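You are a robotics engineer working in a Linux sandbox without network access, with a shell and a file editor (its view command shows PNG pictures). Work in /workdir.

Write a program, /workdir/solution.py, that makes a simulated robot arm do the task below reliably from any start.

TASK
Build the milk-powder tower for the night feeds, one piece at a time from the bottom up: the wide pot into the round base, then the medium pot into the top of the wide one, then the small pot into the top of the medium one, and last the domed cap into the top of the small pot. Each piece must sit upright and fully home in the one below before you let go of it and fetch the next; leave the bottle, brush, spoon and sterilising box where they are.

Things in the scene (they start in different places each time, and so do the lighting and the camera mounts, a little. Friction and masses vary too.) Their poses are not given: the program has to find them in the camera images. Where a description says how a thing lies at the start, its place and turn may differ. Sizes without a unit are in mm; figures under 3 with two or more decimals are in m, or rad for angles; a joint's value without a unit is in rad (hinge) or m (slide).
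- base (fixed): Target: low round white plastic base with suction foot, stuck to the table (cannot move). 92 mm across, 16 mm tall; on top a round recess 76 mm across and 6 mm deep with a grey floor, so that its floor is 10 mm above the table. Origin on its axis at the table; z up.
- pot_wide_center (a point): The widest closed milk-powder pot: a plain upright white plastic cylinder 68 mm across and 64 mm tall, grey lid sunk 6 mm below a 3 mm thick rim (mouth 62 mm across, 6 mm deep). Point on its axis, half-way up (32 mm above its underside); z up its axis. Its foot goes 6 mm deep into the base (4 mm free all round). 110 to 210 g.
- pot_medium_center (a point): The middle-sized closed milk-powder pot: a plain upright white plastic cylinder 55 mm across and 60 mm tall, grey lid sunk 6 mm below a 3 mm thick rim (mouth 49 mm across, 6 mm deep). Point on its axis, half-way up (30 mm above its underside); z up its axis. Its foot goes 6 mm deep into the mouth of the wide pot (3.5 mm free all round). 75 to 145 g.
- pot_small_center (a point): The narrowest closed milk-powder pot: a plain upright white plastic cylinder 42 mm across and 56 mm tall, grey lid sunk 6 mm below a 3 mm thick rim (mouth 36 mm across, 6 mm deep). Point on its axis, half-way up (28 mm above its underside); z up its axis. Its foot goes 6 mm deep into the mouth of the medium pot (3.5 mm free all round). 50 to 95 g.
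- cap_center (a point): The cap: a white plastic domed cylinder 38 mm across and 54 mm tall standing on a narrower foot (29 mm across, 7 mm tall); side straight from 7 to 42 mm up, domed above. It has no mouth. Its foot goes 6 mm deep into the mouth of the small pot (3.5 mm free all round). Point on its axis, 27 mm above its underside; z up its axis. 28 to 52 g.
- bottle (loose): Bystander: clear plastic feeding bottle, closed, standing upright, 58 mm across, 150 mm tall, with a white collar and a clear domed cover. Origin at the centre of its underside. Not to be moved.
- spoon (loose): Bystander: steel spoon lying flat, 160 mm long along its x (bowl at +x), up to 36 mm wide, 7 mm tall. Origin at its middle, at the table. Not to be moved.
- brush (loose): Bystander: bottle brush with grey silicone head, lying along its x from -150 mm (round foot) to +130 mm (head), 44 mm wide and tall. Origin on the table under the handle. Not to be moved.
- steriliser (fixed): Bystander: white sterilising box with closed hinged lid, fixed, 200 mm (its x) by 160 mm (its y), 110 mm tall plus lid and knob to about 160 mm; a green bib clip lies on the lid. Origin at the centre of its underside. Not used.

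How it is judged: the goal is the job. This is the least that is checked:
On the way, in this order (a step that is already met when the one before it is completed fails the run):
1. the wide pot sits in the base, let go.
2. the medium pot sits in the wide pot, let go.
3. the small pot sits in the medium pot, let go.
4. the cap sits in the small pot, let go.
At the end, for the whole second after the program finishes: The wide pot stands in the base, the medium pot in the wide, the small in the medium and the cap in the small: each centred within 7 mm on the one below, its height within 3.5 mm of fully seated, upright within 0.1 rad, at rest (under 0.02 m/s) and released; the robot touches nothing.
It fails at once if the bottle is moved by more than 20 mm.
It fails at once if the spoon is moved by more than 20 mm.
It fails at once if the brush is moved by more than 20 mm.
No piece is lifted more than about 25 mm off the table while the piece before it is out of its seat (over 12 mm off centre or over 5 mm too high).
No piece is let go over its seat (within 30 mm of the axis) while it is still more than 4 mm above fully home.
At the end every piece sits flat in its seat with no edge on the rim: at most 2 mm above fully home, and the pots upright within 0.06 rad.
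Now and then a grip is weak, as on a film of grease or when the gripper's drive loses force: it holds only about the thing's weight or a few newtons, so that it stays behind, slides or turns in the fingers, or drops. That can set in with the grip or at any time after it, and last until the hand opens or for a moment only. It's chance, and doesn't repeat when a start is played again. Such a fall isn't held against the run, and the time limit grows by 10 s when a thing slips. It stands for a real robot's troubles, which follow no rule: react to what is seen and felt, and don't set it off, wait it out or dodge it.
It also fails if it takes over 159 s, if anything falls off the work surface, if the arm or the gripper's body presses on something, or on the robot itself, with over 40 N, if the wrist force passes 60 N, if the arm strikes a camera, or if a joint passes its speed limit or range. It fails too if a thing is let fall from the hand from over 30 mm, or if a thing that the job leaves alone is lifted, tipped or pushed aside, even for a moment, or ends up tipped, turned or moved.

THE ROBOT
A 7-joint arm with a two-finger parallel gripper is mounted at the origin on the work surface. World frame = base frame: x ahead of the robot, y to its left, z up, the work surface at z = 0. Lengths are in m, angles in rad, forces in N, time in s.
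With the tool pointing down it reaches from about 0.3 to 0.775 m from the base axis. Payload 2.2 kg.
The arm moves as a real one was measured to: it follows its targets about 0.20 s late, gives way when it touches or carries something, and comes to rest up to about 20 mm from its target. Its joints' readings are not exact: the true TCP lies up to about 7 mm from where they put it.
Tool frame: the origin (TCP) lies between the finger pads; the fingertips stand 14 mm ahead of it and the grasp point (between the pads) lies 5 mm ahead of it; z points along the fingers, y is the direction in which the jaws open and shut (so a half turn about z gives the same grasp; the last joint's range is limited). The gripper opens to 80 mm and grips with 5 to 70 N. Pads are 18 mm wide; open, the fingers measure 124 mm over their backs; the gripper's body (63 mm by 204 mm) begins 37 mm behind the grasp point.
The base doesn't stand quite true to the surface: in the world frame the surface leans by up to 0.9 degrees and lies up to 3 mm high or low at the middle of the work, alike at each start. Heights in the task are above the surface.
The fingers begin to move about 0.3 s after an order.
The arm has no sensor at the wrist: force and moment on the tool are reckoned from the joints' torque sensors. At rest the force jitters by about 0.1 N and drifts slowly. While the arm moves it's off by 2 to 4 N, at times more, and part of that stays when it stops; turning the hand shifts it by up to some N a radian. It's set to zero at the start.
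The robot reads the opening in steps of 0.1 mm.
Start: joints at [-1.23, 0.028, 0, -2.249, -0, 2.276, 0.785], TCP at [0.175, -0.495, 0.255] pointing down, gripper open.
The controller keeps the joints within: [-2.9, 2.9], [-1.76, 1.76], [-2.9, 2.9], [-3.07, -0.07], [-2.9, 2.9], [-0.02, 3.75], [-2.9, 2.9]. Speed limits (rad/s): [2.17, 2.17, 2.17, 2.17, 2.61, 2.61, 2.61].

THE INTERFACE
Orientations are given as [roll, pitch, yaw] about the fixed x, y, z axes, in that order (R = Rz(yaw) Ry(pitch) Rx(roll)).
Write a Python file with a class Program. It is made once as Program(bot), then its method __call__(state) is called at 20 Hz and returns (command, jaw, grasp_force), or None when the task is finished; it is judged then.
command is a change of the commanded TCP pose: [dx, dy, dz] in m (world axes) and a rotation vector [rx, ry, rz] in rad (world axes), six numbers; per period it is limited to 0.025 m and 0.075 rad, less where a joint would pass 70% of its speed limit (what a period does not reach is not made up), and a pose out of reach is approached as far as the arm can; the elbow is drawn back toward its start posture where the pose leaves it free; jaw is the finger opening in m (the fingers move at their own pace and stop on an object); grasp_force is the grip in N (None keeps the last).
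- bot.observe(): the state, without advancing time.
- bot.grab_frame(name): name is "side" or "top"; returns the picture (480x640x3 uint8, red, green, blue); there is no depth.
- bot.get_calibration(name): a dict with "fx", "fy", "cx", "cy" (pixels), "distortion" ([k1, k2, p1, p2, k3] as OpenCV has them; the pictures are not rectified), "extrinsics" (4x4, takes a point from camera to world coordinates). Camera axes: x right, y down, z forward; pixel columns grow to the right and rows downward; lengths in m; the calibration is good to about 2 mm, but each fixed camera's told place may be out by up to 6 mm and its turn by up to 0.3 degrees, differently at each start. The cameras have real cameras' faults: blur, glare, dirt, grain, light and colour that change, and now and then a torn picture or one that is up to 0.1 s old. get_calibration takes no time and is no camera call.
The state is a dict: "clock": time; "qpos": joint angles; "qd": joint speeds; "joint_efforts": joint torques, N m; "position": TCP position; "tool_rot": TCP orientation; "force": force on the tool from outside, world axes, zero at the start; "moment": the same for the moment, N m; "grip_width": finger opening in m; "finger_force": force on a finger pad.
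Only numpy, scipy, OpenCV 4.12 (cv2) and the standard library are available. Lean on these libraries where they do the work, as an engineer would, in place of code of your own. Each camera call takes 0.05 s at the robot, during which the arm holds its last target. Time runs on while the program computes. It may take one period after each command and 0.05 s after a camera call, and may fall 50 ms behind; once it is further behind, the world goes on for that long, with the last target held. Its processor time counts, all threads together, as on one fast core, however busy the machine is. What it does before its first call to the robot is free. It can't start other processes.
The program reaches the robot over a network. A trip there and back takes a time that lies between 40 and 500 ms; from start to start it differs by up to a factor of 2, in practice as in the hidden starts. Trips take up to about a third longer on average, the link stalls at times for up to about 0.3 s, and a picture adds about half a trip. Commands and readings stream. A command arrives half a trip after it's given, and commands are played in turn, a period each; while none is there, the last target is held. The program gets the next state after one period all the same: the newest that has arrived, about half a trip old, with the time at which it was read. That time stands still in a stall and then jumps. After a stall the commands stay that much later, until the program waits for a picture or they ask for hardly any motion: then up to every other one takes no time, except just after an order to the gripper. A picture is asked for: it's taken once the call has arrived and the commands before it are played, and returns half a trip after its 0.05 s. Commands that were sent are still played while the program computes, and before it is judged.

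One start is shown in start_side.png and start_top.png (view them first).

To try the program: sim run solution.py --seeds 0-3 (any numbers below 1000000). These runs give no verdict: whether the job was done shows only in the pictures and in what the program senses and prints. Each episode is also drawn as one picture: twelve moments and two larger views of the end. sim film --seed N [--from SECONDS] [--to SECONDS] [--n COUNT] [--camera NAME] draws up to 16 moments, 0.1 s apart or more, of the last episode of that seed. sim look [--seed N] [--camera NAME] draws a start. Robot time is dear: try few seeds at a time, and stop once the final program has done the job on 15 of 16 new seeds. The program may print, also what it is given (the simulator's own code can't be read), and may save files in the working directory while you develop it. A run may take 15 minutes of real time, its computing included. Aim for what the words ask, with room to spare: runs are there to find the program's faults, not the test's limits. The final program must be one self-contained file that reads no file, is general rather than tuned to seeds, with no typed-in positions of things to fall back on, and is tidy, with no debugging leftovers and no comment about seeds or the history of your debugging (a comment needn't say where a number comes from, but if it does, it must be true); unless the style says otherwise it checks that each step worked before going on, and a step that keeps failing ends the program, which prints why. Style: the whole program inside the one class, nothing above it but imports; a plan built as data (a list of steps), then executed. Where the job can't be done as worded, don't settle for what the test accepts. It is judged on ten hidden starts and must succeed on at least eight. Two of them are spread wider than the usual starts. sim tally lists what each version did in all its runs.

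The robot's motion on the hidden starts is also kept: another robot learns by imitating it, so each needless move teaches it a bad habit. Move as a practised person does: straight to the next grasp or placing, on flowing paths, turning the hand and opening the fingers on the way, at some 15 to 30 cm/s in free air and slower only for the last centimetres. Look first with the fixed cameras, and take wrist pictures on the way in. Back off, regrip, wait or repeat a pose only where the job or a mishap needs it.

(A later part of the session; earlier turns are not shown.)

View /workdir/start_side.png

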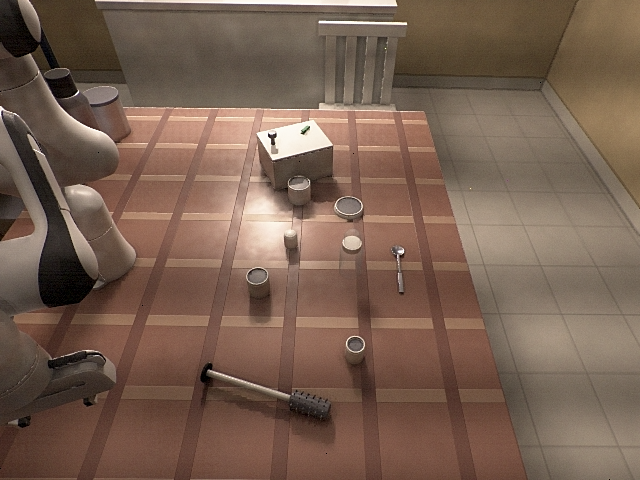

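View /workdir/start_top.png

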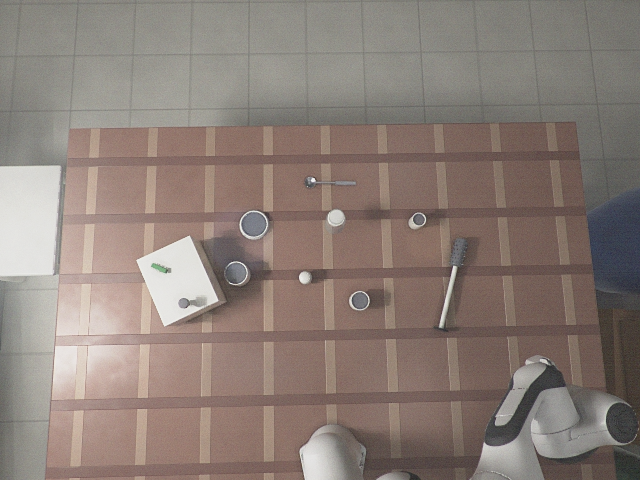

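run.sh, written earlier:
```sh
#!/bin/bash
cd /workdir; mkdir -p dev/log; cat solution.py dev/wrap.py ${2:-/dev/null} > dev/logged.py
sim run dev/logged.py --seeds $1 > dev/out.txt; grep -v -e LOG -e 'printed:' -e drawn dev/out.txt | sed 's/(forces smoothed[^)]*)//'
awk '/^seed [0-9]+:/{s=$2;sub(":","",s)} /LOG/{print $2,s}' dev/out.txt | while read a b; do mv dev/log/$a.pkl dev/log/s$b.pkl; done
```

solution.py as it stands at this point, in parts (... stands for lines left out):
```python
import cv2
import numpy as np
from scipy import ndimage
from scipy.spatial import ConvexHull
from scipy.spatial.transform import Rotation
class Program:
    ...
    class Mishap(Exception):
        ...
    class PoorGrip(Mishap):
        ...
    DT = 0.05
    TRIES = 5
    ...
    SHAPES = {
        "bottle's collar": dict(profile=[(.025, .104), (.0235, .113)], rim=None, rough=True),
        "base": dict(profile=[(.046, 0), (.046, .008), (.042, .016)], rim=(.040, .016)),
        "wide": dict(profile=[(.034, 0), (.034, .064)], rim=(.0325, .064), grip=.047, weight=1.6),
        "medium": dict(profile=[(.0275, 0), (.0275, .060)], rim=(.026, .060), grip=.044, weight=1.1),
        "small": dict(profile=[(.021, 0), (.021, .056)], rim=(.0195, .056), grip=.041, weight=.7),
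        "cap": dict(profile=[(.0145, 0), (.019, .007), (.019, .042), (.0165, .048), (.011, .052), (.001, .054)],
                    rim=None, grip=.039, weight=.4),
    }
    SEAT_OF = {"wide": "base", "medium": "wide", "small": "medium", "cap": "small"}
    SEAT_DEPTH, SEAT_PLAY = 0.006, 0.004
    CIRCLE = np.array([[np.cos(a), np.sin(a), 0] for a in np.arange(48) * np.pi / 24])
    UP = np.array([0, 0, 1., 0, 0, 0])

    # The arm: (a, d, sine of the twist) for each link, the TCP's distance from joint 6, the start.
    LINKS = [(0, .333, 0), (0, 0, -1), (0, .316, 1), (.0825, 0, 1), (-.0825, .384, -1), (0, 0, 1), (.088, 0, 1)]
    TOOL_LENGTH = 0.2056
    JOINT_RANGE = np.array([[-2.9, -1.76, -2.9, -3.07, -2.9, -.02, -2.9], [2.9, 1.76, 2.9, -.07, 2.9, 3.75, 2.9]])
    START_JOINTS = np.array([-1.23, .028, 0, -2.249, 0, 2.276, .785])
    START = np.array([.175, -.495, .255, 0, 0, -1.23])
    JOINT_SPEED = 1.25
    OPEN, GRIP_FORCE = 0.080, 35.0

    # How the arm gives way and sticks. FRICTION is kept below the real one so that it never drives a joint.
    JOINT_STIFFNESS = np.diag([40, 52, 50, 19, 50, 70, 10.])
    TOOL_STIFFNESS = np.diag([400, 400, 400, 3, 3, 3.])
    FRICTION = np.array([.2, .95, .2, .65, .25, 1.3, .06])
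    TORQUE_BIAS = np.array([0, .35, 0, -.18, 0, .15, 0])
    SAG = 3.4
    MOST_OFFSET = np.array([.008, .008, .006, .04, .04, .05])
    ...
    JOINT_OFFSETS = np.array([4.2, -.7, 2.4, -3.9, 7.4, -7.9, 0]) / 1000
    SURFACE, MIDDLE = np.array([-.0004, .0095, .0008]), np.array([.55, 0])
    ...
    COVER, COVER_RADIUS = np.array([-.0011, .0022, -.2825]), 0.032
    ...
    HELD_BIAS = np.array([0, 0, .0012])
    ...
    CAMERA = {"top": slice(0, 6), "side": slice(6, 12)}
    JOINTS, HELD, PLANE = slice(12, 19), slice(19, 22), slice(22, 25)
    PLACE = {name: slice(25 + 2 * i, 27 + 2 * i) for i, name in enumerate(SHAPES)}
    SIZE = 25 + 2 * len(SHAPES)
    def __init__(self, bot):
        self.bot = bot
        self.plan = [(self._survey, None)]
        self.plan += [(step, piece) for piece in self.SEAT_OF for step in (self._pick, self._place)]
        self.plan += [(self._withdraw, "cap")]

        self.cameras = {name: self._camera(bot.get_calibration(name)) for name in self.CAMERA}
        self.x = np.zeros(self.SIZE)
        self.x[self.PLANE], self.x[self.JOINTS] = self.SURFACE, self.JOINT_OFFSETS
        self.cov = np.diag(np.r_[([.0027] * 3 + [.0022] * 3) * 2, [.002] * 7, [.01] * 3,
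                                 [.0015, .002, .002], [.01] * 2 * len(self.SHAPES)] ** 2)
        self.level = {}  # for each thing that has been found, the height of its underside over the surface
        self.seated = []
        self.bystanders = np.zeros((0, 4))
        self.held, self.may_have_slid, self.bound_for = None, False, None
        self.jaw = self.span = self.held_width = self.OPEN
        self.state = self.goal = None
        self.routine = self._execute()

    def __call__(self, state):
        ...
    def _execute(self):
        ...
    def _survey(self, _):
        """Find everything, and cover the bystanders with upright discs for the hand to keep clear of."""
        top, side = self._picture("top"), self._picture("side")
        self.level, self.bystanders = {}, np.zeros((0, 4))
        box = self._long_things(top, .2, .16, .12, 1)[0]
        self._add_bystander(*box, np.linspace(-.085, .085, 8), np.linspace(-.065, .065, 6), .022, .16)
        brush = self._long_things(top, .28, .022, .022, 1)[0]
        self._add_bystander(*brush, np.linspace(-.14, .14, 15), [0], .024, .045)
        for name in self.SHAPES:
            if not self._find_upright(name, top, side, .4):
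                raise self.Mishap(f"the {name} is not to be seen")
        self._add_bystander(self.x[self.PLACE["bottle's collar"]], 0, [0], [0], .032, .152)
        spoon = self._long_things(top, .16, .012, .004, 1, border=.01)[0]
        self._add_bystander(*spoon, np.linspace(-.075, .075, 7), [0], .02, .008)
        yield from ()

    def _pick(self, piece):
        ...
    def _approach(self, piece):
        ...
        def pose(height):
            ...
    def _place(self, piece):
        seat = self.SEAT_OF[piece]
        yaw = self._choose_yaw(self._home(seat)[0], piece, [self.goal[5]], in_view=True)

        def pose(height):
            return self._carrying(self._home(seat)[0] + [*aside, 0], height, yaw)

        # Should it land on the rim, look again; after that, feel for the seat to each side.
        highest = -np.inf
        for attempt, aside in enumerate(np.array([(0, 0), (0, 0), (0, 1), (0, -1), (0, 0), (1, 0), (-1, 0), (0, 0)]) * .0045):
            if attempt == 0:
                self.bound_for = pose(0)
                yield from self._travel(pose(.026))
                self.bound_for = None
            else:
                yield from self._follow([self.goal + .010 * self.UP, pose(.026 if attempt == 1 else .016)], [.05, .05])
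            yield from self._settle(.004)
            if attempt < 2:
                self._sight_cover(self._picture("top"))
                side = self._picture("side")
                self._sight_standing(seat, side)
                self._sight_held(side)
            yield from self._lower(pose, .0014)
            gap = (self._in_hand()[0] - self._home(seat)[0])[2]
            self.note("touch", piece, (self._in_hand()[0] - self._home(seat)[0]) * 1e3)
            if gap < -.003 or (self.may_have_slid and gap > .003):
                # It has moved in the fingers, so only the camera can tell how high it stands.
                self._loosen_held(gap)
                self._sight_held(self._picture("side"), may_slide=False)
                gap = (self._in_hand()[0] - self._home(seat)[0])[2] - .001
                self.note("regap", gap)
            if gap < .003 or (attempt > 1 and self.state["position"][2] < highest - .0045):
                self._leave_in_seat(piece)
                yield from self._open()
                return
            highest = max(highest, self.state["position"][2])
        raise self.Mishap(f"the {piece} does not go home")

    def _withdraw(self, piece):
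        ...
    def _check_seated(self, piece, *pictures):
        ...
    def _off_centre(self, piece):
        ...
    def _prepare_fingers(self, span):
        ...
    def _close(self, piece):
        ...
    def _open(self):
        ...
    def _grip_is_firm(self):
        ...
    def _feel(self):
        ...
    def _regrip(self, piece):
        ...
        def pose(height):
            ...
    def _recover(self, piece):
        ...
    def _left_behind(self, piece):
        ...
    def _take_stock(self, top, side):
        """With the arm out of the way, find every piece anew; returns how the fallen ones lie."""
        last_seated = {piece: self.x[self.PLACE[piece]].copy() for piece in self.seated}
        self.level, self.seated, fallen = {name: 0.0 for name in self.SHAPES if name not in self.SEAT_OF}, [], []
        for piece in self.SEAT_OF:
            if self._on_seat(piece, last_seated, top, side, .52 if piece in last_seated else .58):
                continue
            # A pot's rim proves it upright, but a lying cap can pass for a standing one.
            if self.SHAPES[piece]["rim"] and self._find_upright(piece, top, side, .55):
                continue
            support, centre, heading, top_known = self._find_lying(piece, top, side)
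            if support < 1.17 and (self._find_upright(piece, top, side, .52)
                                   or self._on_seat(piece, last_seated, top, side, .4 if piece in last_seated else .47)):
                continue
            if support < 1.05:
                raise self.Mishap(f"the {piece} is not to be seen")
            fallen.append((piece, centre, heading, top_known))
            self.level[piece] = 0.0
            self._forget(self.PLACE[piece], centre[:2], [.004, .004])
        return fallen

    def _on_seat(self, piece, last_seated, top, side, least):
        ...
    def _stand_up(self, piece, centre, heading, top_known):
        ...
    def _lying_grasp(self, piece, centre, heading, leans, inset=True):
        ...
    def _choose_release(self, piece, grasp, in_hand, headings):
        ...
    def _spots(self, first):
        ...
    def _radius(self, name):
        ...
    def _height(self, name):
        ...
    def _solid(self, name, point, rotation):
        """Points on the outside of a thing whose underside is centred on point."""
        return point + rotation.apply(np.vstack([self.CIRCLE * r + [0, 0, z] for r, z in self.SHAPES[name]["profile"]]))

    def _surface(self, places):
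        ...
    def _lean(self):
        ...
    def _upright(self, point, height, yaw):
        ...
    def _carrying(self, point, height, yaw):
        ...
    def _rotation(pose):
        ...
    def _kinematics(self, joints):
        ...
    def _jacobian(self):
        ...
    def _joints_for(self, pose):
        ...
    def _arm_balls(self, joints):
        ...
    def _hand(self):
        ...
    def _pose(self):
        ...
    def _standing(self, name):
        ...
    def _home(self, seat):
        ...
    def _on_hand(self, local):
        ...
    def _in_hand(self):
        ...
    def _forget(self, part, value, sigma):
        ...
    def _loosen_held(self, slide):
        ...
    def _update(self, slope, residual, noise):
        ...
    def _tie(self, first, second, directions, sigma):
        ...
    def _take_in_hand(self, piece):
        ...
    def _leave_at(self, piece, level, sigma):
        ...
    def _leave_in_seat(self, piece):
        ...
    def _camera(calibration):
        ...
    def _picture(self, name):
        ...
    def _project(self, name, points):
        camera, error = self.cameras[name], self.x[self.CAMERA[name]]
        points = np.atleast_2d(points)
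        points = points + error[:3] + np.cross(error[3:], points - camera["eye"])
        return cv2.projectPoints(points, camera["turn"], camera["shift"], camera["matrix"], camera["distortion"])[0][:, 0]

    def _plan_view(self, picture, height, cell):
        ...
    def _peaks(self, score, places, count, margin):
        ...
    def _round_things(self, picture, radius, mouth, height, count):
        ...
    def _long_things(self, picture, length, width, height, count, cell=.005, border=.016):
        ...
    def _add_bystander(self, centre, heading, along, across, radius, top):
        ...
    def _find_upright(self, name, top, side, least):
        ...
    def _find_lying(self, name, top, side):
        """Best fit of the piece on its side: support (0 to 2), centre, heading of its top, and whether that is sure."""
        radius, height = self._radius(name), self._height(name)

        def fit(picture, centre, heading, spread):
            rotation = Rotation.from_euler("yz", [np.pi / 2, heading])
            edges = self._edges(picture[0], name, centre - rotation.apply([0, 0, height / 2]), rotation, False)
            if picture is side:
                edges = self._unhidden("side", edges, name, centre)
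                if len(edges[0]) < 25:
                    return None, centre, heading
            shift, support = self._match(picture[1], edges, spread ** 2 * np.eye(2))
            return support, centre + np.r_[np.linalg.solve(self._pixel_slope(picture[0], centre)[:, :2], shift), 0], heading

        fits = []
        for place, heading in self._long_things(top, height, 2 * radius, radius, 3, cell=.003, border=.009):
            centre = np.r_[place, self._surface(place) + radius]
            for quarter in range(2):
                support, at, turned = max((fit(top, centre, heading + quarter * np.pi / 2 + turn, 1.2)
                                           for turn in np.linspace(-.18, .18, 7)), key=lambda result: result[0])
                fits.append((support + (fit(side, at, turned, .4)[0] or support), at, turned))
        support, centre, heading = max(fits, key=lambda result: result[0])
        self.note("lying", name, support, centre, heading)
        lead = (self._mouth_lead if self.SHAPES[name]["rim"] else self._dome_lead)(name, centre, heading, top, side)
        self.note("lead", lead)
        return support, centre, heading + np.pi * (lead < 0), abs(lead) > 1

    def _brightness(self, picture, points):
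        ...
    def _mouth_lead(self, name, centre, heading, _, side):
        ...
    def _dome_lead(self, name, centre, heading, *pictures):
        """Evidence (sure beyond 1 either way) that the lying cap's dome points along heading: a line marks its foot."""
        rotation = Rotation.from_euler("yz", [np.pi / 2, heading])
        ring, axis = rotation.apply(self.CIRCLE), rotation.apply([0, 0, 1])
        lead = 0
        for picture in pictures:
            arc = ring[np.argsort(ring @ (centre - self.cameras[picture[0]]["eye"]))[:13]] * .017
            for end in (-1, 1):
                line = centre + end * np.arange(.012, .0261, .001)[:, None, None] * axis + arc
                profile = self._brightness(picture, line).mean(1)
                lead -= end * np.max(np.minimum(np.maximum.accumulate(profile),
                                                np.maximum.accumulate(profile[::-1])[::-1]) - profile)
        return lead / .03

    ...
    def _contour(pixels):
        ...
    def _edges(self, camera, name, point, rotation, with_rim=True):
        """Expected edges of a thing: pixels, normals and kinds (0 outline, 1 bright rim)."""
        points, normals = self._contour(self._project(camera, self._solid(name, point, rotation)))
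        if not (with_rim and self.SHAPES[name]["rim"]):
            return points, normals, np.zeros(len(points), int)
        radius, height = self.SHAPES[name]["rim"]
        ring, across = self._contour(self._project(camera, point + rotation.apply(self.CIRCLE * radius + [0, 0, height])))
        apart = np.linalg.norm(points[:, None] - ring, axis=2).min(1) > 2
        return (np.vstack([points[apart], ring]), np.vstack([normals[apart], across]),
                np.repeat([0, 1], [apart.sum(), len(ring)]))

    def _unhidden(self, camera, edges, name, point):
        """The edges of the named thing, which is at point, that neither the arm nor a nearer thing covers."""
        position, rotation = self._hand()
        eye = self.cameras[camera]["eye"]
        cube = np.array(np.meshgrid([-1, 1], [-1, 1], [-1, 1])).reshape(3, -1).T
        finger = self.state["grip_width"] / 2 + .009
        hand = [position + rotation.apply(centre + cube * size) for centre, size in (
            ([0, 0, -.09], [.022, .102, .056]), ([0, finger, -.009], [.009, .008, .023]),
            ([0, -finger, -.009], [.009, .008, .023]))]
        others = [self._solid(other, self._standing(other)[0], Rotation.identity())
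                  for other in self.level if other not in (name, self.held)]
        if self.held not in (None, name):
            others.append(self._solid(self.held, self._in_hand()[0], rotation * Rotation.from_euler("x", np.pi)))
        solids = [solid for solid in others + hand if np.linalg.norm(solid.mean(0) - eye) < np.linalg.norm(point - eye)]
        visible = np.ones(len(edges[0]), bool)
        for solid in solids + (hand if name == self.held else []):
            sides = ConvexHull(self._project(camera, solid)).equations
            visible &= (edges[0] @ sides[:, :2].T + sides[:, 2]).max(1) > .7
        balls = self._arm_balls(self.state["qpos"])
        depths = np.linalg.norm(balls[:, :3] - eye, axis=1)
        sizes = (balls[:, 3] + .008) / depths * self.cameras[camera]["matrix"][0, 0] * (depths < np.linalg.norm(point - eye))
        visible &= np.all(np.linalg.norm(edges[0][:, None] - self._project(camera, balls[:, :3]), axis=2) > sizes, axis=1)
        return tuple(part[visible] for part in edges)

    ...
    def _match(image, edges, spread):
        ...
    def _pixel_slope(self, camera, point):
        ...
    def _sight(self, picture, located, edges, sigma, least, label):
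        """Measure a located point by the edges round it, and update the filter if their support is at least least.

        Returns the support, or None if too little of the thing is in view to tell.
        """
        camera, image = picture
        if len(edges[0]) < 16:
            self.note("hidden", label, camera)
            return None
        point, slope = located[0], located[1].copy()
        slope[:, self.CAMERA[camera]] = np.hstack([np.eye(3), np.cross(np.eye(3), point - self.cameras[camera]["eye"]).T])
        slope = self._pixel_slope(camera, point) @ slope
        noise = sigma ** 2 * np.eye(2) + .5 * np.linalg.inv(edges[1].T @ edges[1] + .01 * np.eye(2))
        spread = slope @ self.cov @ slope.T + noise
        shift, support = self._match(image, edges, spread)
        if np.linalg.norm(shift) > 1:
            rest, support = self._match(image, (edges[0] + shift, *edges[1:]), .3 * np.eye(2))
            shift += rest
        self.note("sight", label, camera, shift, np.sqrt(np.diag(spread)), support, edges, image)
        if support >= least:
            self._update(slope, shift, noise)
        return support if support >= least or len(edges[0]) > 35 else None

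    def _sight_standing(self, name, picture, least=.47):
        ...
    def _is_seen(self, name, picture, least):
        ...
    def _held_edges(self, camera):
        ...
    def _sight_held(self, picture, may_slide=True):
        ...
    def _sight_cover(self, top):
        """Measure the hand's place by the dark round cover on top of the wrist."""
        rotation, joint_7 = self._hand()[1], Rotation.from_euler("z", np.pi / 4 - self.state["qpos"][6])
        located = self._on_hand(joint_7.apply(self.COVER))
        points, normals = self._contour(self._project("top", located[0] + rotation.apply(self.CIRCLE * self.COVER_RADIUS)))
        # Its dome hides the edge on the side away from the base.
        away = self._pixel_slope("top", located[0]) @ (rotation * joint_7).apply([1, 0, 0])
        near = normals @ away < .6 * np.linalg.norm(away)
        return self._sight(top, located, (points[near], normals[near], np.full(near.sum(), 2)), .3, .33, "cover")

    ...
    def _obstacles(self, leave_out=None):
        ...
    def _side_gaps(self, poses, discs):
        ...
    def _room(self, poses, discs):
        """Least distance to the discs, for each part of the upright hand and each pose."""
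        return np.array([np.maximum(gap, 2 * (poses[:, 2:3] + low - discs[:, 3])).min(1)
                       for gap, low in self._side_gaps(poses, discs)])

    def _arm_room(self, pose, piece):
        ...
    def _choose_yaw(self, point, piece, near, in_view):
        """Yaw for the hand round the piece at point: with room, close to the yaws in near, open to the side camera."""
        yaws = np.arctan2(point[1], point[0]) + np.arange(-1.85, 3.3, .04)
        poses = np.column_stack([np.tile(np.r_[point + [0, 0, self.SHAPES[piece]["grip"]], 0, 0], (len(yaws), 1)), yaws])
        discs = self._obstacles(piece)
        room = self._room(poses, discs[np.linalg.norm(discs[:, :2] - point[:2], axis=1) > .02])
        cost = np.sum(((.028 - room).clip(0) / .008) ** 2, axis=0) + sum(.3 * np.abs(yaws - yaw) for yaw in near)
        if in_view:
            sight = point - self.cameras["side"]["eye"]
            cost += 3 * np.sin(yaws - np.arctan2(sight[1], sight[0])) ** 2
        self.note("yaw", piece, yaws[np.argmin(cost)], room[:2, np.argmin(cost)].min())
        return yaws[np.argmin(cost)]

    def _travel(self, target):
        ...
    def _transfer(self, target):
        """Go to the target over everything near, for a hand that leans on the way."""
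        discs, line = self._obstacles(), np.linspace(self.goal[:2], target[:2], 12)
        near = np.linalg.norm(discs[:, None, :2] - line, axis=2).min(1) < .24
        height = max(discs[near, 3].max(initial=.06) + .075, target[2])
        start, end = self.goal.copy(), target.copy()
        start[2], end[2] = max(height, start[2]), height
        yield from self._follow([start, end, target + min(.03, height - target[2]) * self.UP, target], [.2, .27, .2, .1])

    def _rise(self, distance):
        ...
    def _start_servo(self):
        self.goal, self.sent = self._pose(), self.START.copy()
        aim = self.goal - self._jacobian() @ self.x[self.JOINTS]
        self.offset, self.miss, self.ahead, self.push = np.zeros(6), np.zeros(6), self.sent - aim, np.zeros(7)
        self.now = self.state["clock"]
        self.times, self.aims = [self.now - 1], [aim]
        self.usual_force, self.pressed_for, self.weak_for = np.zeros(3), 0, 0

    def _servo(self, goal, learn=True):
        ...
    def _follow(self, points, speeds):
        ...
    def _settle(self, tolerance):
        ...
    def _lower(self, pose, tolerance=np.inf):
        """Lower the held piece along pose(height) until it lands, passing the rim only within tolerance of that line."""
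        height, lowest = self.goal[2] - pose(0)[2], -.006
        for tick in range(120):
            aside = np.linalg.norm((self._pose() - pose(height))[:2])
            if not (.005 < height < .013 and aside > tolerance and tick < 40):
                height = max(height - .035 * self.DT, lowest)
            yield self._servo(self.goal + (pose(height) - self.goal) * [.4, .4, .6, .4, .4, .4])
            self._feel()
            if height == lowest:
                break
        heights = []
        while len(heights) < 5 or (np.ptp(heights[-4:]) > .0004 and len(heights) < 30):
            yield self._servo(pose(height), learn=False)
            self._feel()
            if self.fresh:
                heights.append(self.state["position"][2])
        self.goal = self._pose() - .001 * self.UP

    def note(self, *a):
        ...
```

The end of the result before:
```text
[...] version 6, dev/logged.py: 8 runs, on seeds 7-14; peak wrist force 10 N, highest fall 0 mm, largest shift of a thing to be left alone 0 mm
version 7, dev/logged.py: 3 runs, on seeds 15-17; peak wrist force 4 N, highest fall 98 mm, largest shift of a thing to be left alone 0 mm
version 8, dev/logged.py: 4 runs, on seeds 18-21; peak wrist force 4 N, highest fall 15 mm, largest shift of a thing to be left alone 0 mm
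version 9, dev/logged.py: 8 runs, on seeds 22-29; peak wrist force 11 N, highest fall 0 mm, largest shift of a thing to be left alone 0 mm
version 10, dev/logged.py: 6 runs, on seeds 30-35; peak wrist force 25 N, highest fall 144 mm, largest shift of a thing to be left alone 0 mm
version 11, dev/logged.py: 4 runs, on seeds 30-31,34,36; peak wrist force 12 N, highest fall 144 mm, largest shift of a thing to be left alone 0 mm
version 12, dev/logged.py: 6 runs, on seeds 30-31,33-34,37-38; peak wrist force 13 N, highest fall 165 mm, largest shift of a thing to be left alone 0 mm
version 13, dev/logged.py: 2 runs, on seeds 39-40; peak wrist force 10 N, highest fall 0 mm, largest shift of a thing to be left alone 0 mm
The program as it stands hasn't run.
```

```bash
cd /workdir && python3 - <<'E'
import re
s=open('solution.py').read()
def rep(a,b):
    global s
    assert s.count(a)==1,(a,s.count(a))
    s=s.replace(a,b)
rep("        self.state = self.goal = None\n","        self.state = self.goal = self.release = None\n        self.fresh = True  # whether the state is newer than the one before it\n")
rep("        self.usual_force, self.pressed_for, self.weak_for = np.zeros(3), 0, 0\n","        self.usual_force, self.pressed_for, self.weak_for, self.overload = np.zeros(3), 0, 0, 1\n")
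rep("""        highest = -np.inf
        for attempt, aside in enumerate(np.array([(0, 0), (0, 0), (0, 1), (0, -1), (0, 0), (1, 0), (-1, 0), (0, 0)]) * .0045):
""","""        search = np.array([(0, 0), (0, 0), (0, 1), (0, -1), (0, 0), (1, 0), (-1, 0), (0, 0)]) * .0045
        highest = -np.inf
        for attempt, aside in enumerate(search):
""")
rep("""                yield from self._follow([self.goal + .010 * self.UP, pose(.026 if attempt == 1 else .016)], [.05, .05])
""","""                above = pose(.026 if attempt == 1 else .016)
                yield from self._follow([self.goal + .010 * self.UP, above], [.05, .05])
""")
rep("""            if support < 1.17 and (self._find_upright(piece, top, side, .52)
                                   or self._on_seat(piece, last_seated, top, side, .4 if piece in last_seated else .47)):
""","""            least = .4 if piece in last_seated else .47
            if support < 1.17 and (self._find_upright(piece, top, side, .52)
                                   or self._on_seat(piece, last_seated, top, side, least)):
""")
rep("""        return point + rotation.apply(np.vstack([self.CIRCLE * r + [0, 0, z] for r, z in self.SHAPES[name]["profile"]]))
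""","""        rings = [self.CIRCLE * radius + [0, 0, height] for radius, height in self.SHAPES[name]["profile"]]
        return point + rotation.apply(np.vstack(rings))
""")
rep("""        return cv2.projectPoints(points, camera["turn"], camera["shift"], camera["matrix"], camera["distortion"])[0][:, 0]
""","""        pixels, _ = cv2.projectPoints(points, camera["turn"], camera["shift"], camera["matrix"], camera["distortion"])
        return pixels[:, 0]
""")
rep('''"""Best fit of the piece on its side: support (0 to 2), centre, heading of its top, and whether that is sure."""''','''"""Best fit of the piece on its side: support (0 to 2), centre, heading of its top, and if that is sure."""''')
rep("""            return support, centre + np.r_[np.linalg.solve(self._pixel_slope(picture[0], centre)[:, :2], shift), 0], heading
""","""            move = np.linalg.solve(self._pixel_slope(picture[0], centre)[:, :2], shift)
            return support, centre + np.r_[move, 0], heading
""")
rep('''"""Evidence (sure beyond 1 either way) that the lying cap's dome points along heading: a line marks its foot."""''','''"""Evidence (sure beyond 1 either way) that the cap's dome points along heading: a line marks its foot."""''')
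rep("""        ring, across = self._contour(self._project(camera, point + rotation.apply(self.CIRCLE * radius + [0, 0, height])))
""","""        rim = point + rotation.apply(self.CIRCLE * radius + [0, 0, height])
        ring, across = self._contour(self._project(camera, rim))
""")
rep("""        sizes = (balls[:, 3] + .008) / depths * self.cameras[camera]["matrix"][0, 0] * (depths < np.linalg.norm(point - eye))
        visible &= np.all(np.linalg.norm(edges[0][:, None] - self._project(camera, balls[:, :3]), axis=2) > sizes, axis=1)
""","""        sizes = (balls[:, 3] + .008) / depths * self.cameras[camera]["matrix"][0, 0] * (depths < depth)
        apart = np.linalg.norm(edges[0][:, None] - self._project(camera, balls[:, :3]), axis=2)
        visible &= np.all(apart > sizes, axis=1)
""")
rep("""        solids = [solid for solid in others + hand if np.linalg.norm(solid.mean(0) - eye) < np.linalg.norm(point - eye)]
""","""        solids = [solid for solid in others + hand if np.linalg.norm(solid.mean(0) - eye) < depth]
""")
rep("""        eye = self.cameras[camera]["eye"]
        cube""","""        eye = self.cameras[camera]["eye"]
        depth = np.linalg.norm(point - eye)
        cube""")
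rep("""        slope[:, self.CAMERA[camera]] = np.hstack([np.eye(3), np.cross(np.eye(3), point - self.cameras[camera]["eye"]).T])
""","""        ray = point - self.cameras[camera]["eye"]
        slope[:, self.CAMERA[camera]] = np.hstack([np.eye(3), np.cross(np.eye(3), ray).T])
""")
rep("""        points, normals = self._contour(self._project("top", located[0] + rotation.apply(self.CIRCLE * self.COVER_RADIUS)))
""","""        outline = located[0] + rotation.apply(self.CIRCLE * self.COVER_RADIUS)
        points, normals = self._contour(self._project("top", outline))
""")
rep("""        poses = np.column_stack([np.tile(np.r_[point + [0, 0, self.SHAPES[piece]["grip"]], 0, 0], (len(yaws), 1)), yaws])
""","""        poses = np.array([[*(point + [0, 0, self.SHAPES[piece]["grip"]]), 0, 0, yaw] for yaw in yaws])
""")
rep("""        yield from self._follow([start, end, target + min(.03, height - target[2]) * self.UP, target], [.2, .27, .2, .1])
""","""        above = target + min(.03, height - target[2]) * self.UP
        yield from self._follow([start, end, above, target], [.2, .27, .2, .1])
""")
rep('''"""Lower the held piece along pose(height) until it lands, passing the rim only within tolerance of that line."""''','''"""Lower the held piece along pose(height) until it lands, passing the rim within tolerance of that line."""''')
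rep("""                       for gap, low in self._side_gaps(poses, discs)])""","""                         for gap, low in self._side_gaps(poses, discs)])""")
rep("""    START = np.array([.175, -.495, .255, 0, 0, -1.23])
    JOINT_SPEED""","""    START = np.array([.175, -.495, .255, 0, 0, -1.23])
    JOINT_SPEED""")
rep("""        yield from ()
""","""        yield from ()  # a step without motion
""")
open('dev/solution_notes.py','w').write(s)
open('dev/strip.py','w').write('''import re
s=open('/workdir/dev/solution_notes.py').read()
s=s[:s.index("\\n    def note(")]
s="".join(l for l in s.splitlines(True) if "self.note(" not in l)
for a,b in (("least, label):","least):"),("sigma, least, name)","sigma, least)"),('.42, "held")','.42)'),('.33, "cover")','.33)')):
    assert s.count(a)==1,a
    s=s.replace(a,b)
open('/workdir/solution.py','w').write(s)
''')
E
python3 dev/strip.py; sed -i 's#cat solution.py dev/wrap.py#cat dev/solution_notes.py dev/wrap.py#' dev/run.sh
awk 'length>120{print FILENAME": "FNR": "length}' solution.py; grep -n -i -e note -e seed -e label solution.py; python3 -m pyflakes solution.py; tail -5 solution.py
python3 - <<'E'
import re
s=open('/workdir/solution.py').read()
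for n in re.findall(r'def (_\w+)',s)+re.findall(r'\b[A-Z][A-Z_]{2,}\b',s):
    if len(re.findall(r'\b'+n+r'\b',s))<2: print('once',n)
E
dev/run.sh 39; cat dev/drop2.py
```

```text
            yield self._servo(pose(height), learn=False)
            self._feel()
            if self.fresh:
                heights.append(self.state["position"][2])
        self.goal = self._pose() - .001 * self.UP
once __init__
once __call__
once BORDER_REPLICATE
once TM_CCOEFF_NORMED
once TM_CCOEFF
seed 39: ran (39.21 s, 0.46 s of it while the program computed)
  peaks : {'wrist_N': 6.59, 'joint_speed': 0.48}
    The tower stands.
1 run
class Program(Program):
    done=False;t0=None
    def _servo(s,goal,learn=True):
        c=super()._servo(goal,learn);victim=['cap','small','medium','cap','wide','small'][s.id%6]
        if s.held==victim and not s.done and s.bound_for is not None and s.t0 is None:
            s.d0=getattr(s,'d0',np.linalg.norm((goal-s.bound_for)[:2]))
            if np.linalg.norm((goal-s.bound_for)[:2])<s.d0*.8: s.t0=s.now;s.w=s.state['grip_width'];print('drop',victim,s.now)
        if s.t0 is not None and not s.done:
            if s.now-s.t0>.2: s.done=True
            return c[0],s.w+.003,c[2]
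        return c
    def _grip_is_firm(s): return (s.t0 is not None and s.now-s.t0<1) or super()._grip_is_firm()
```

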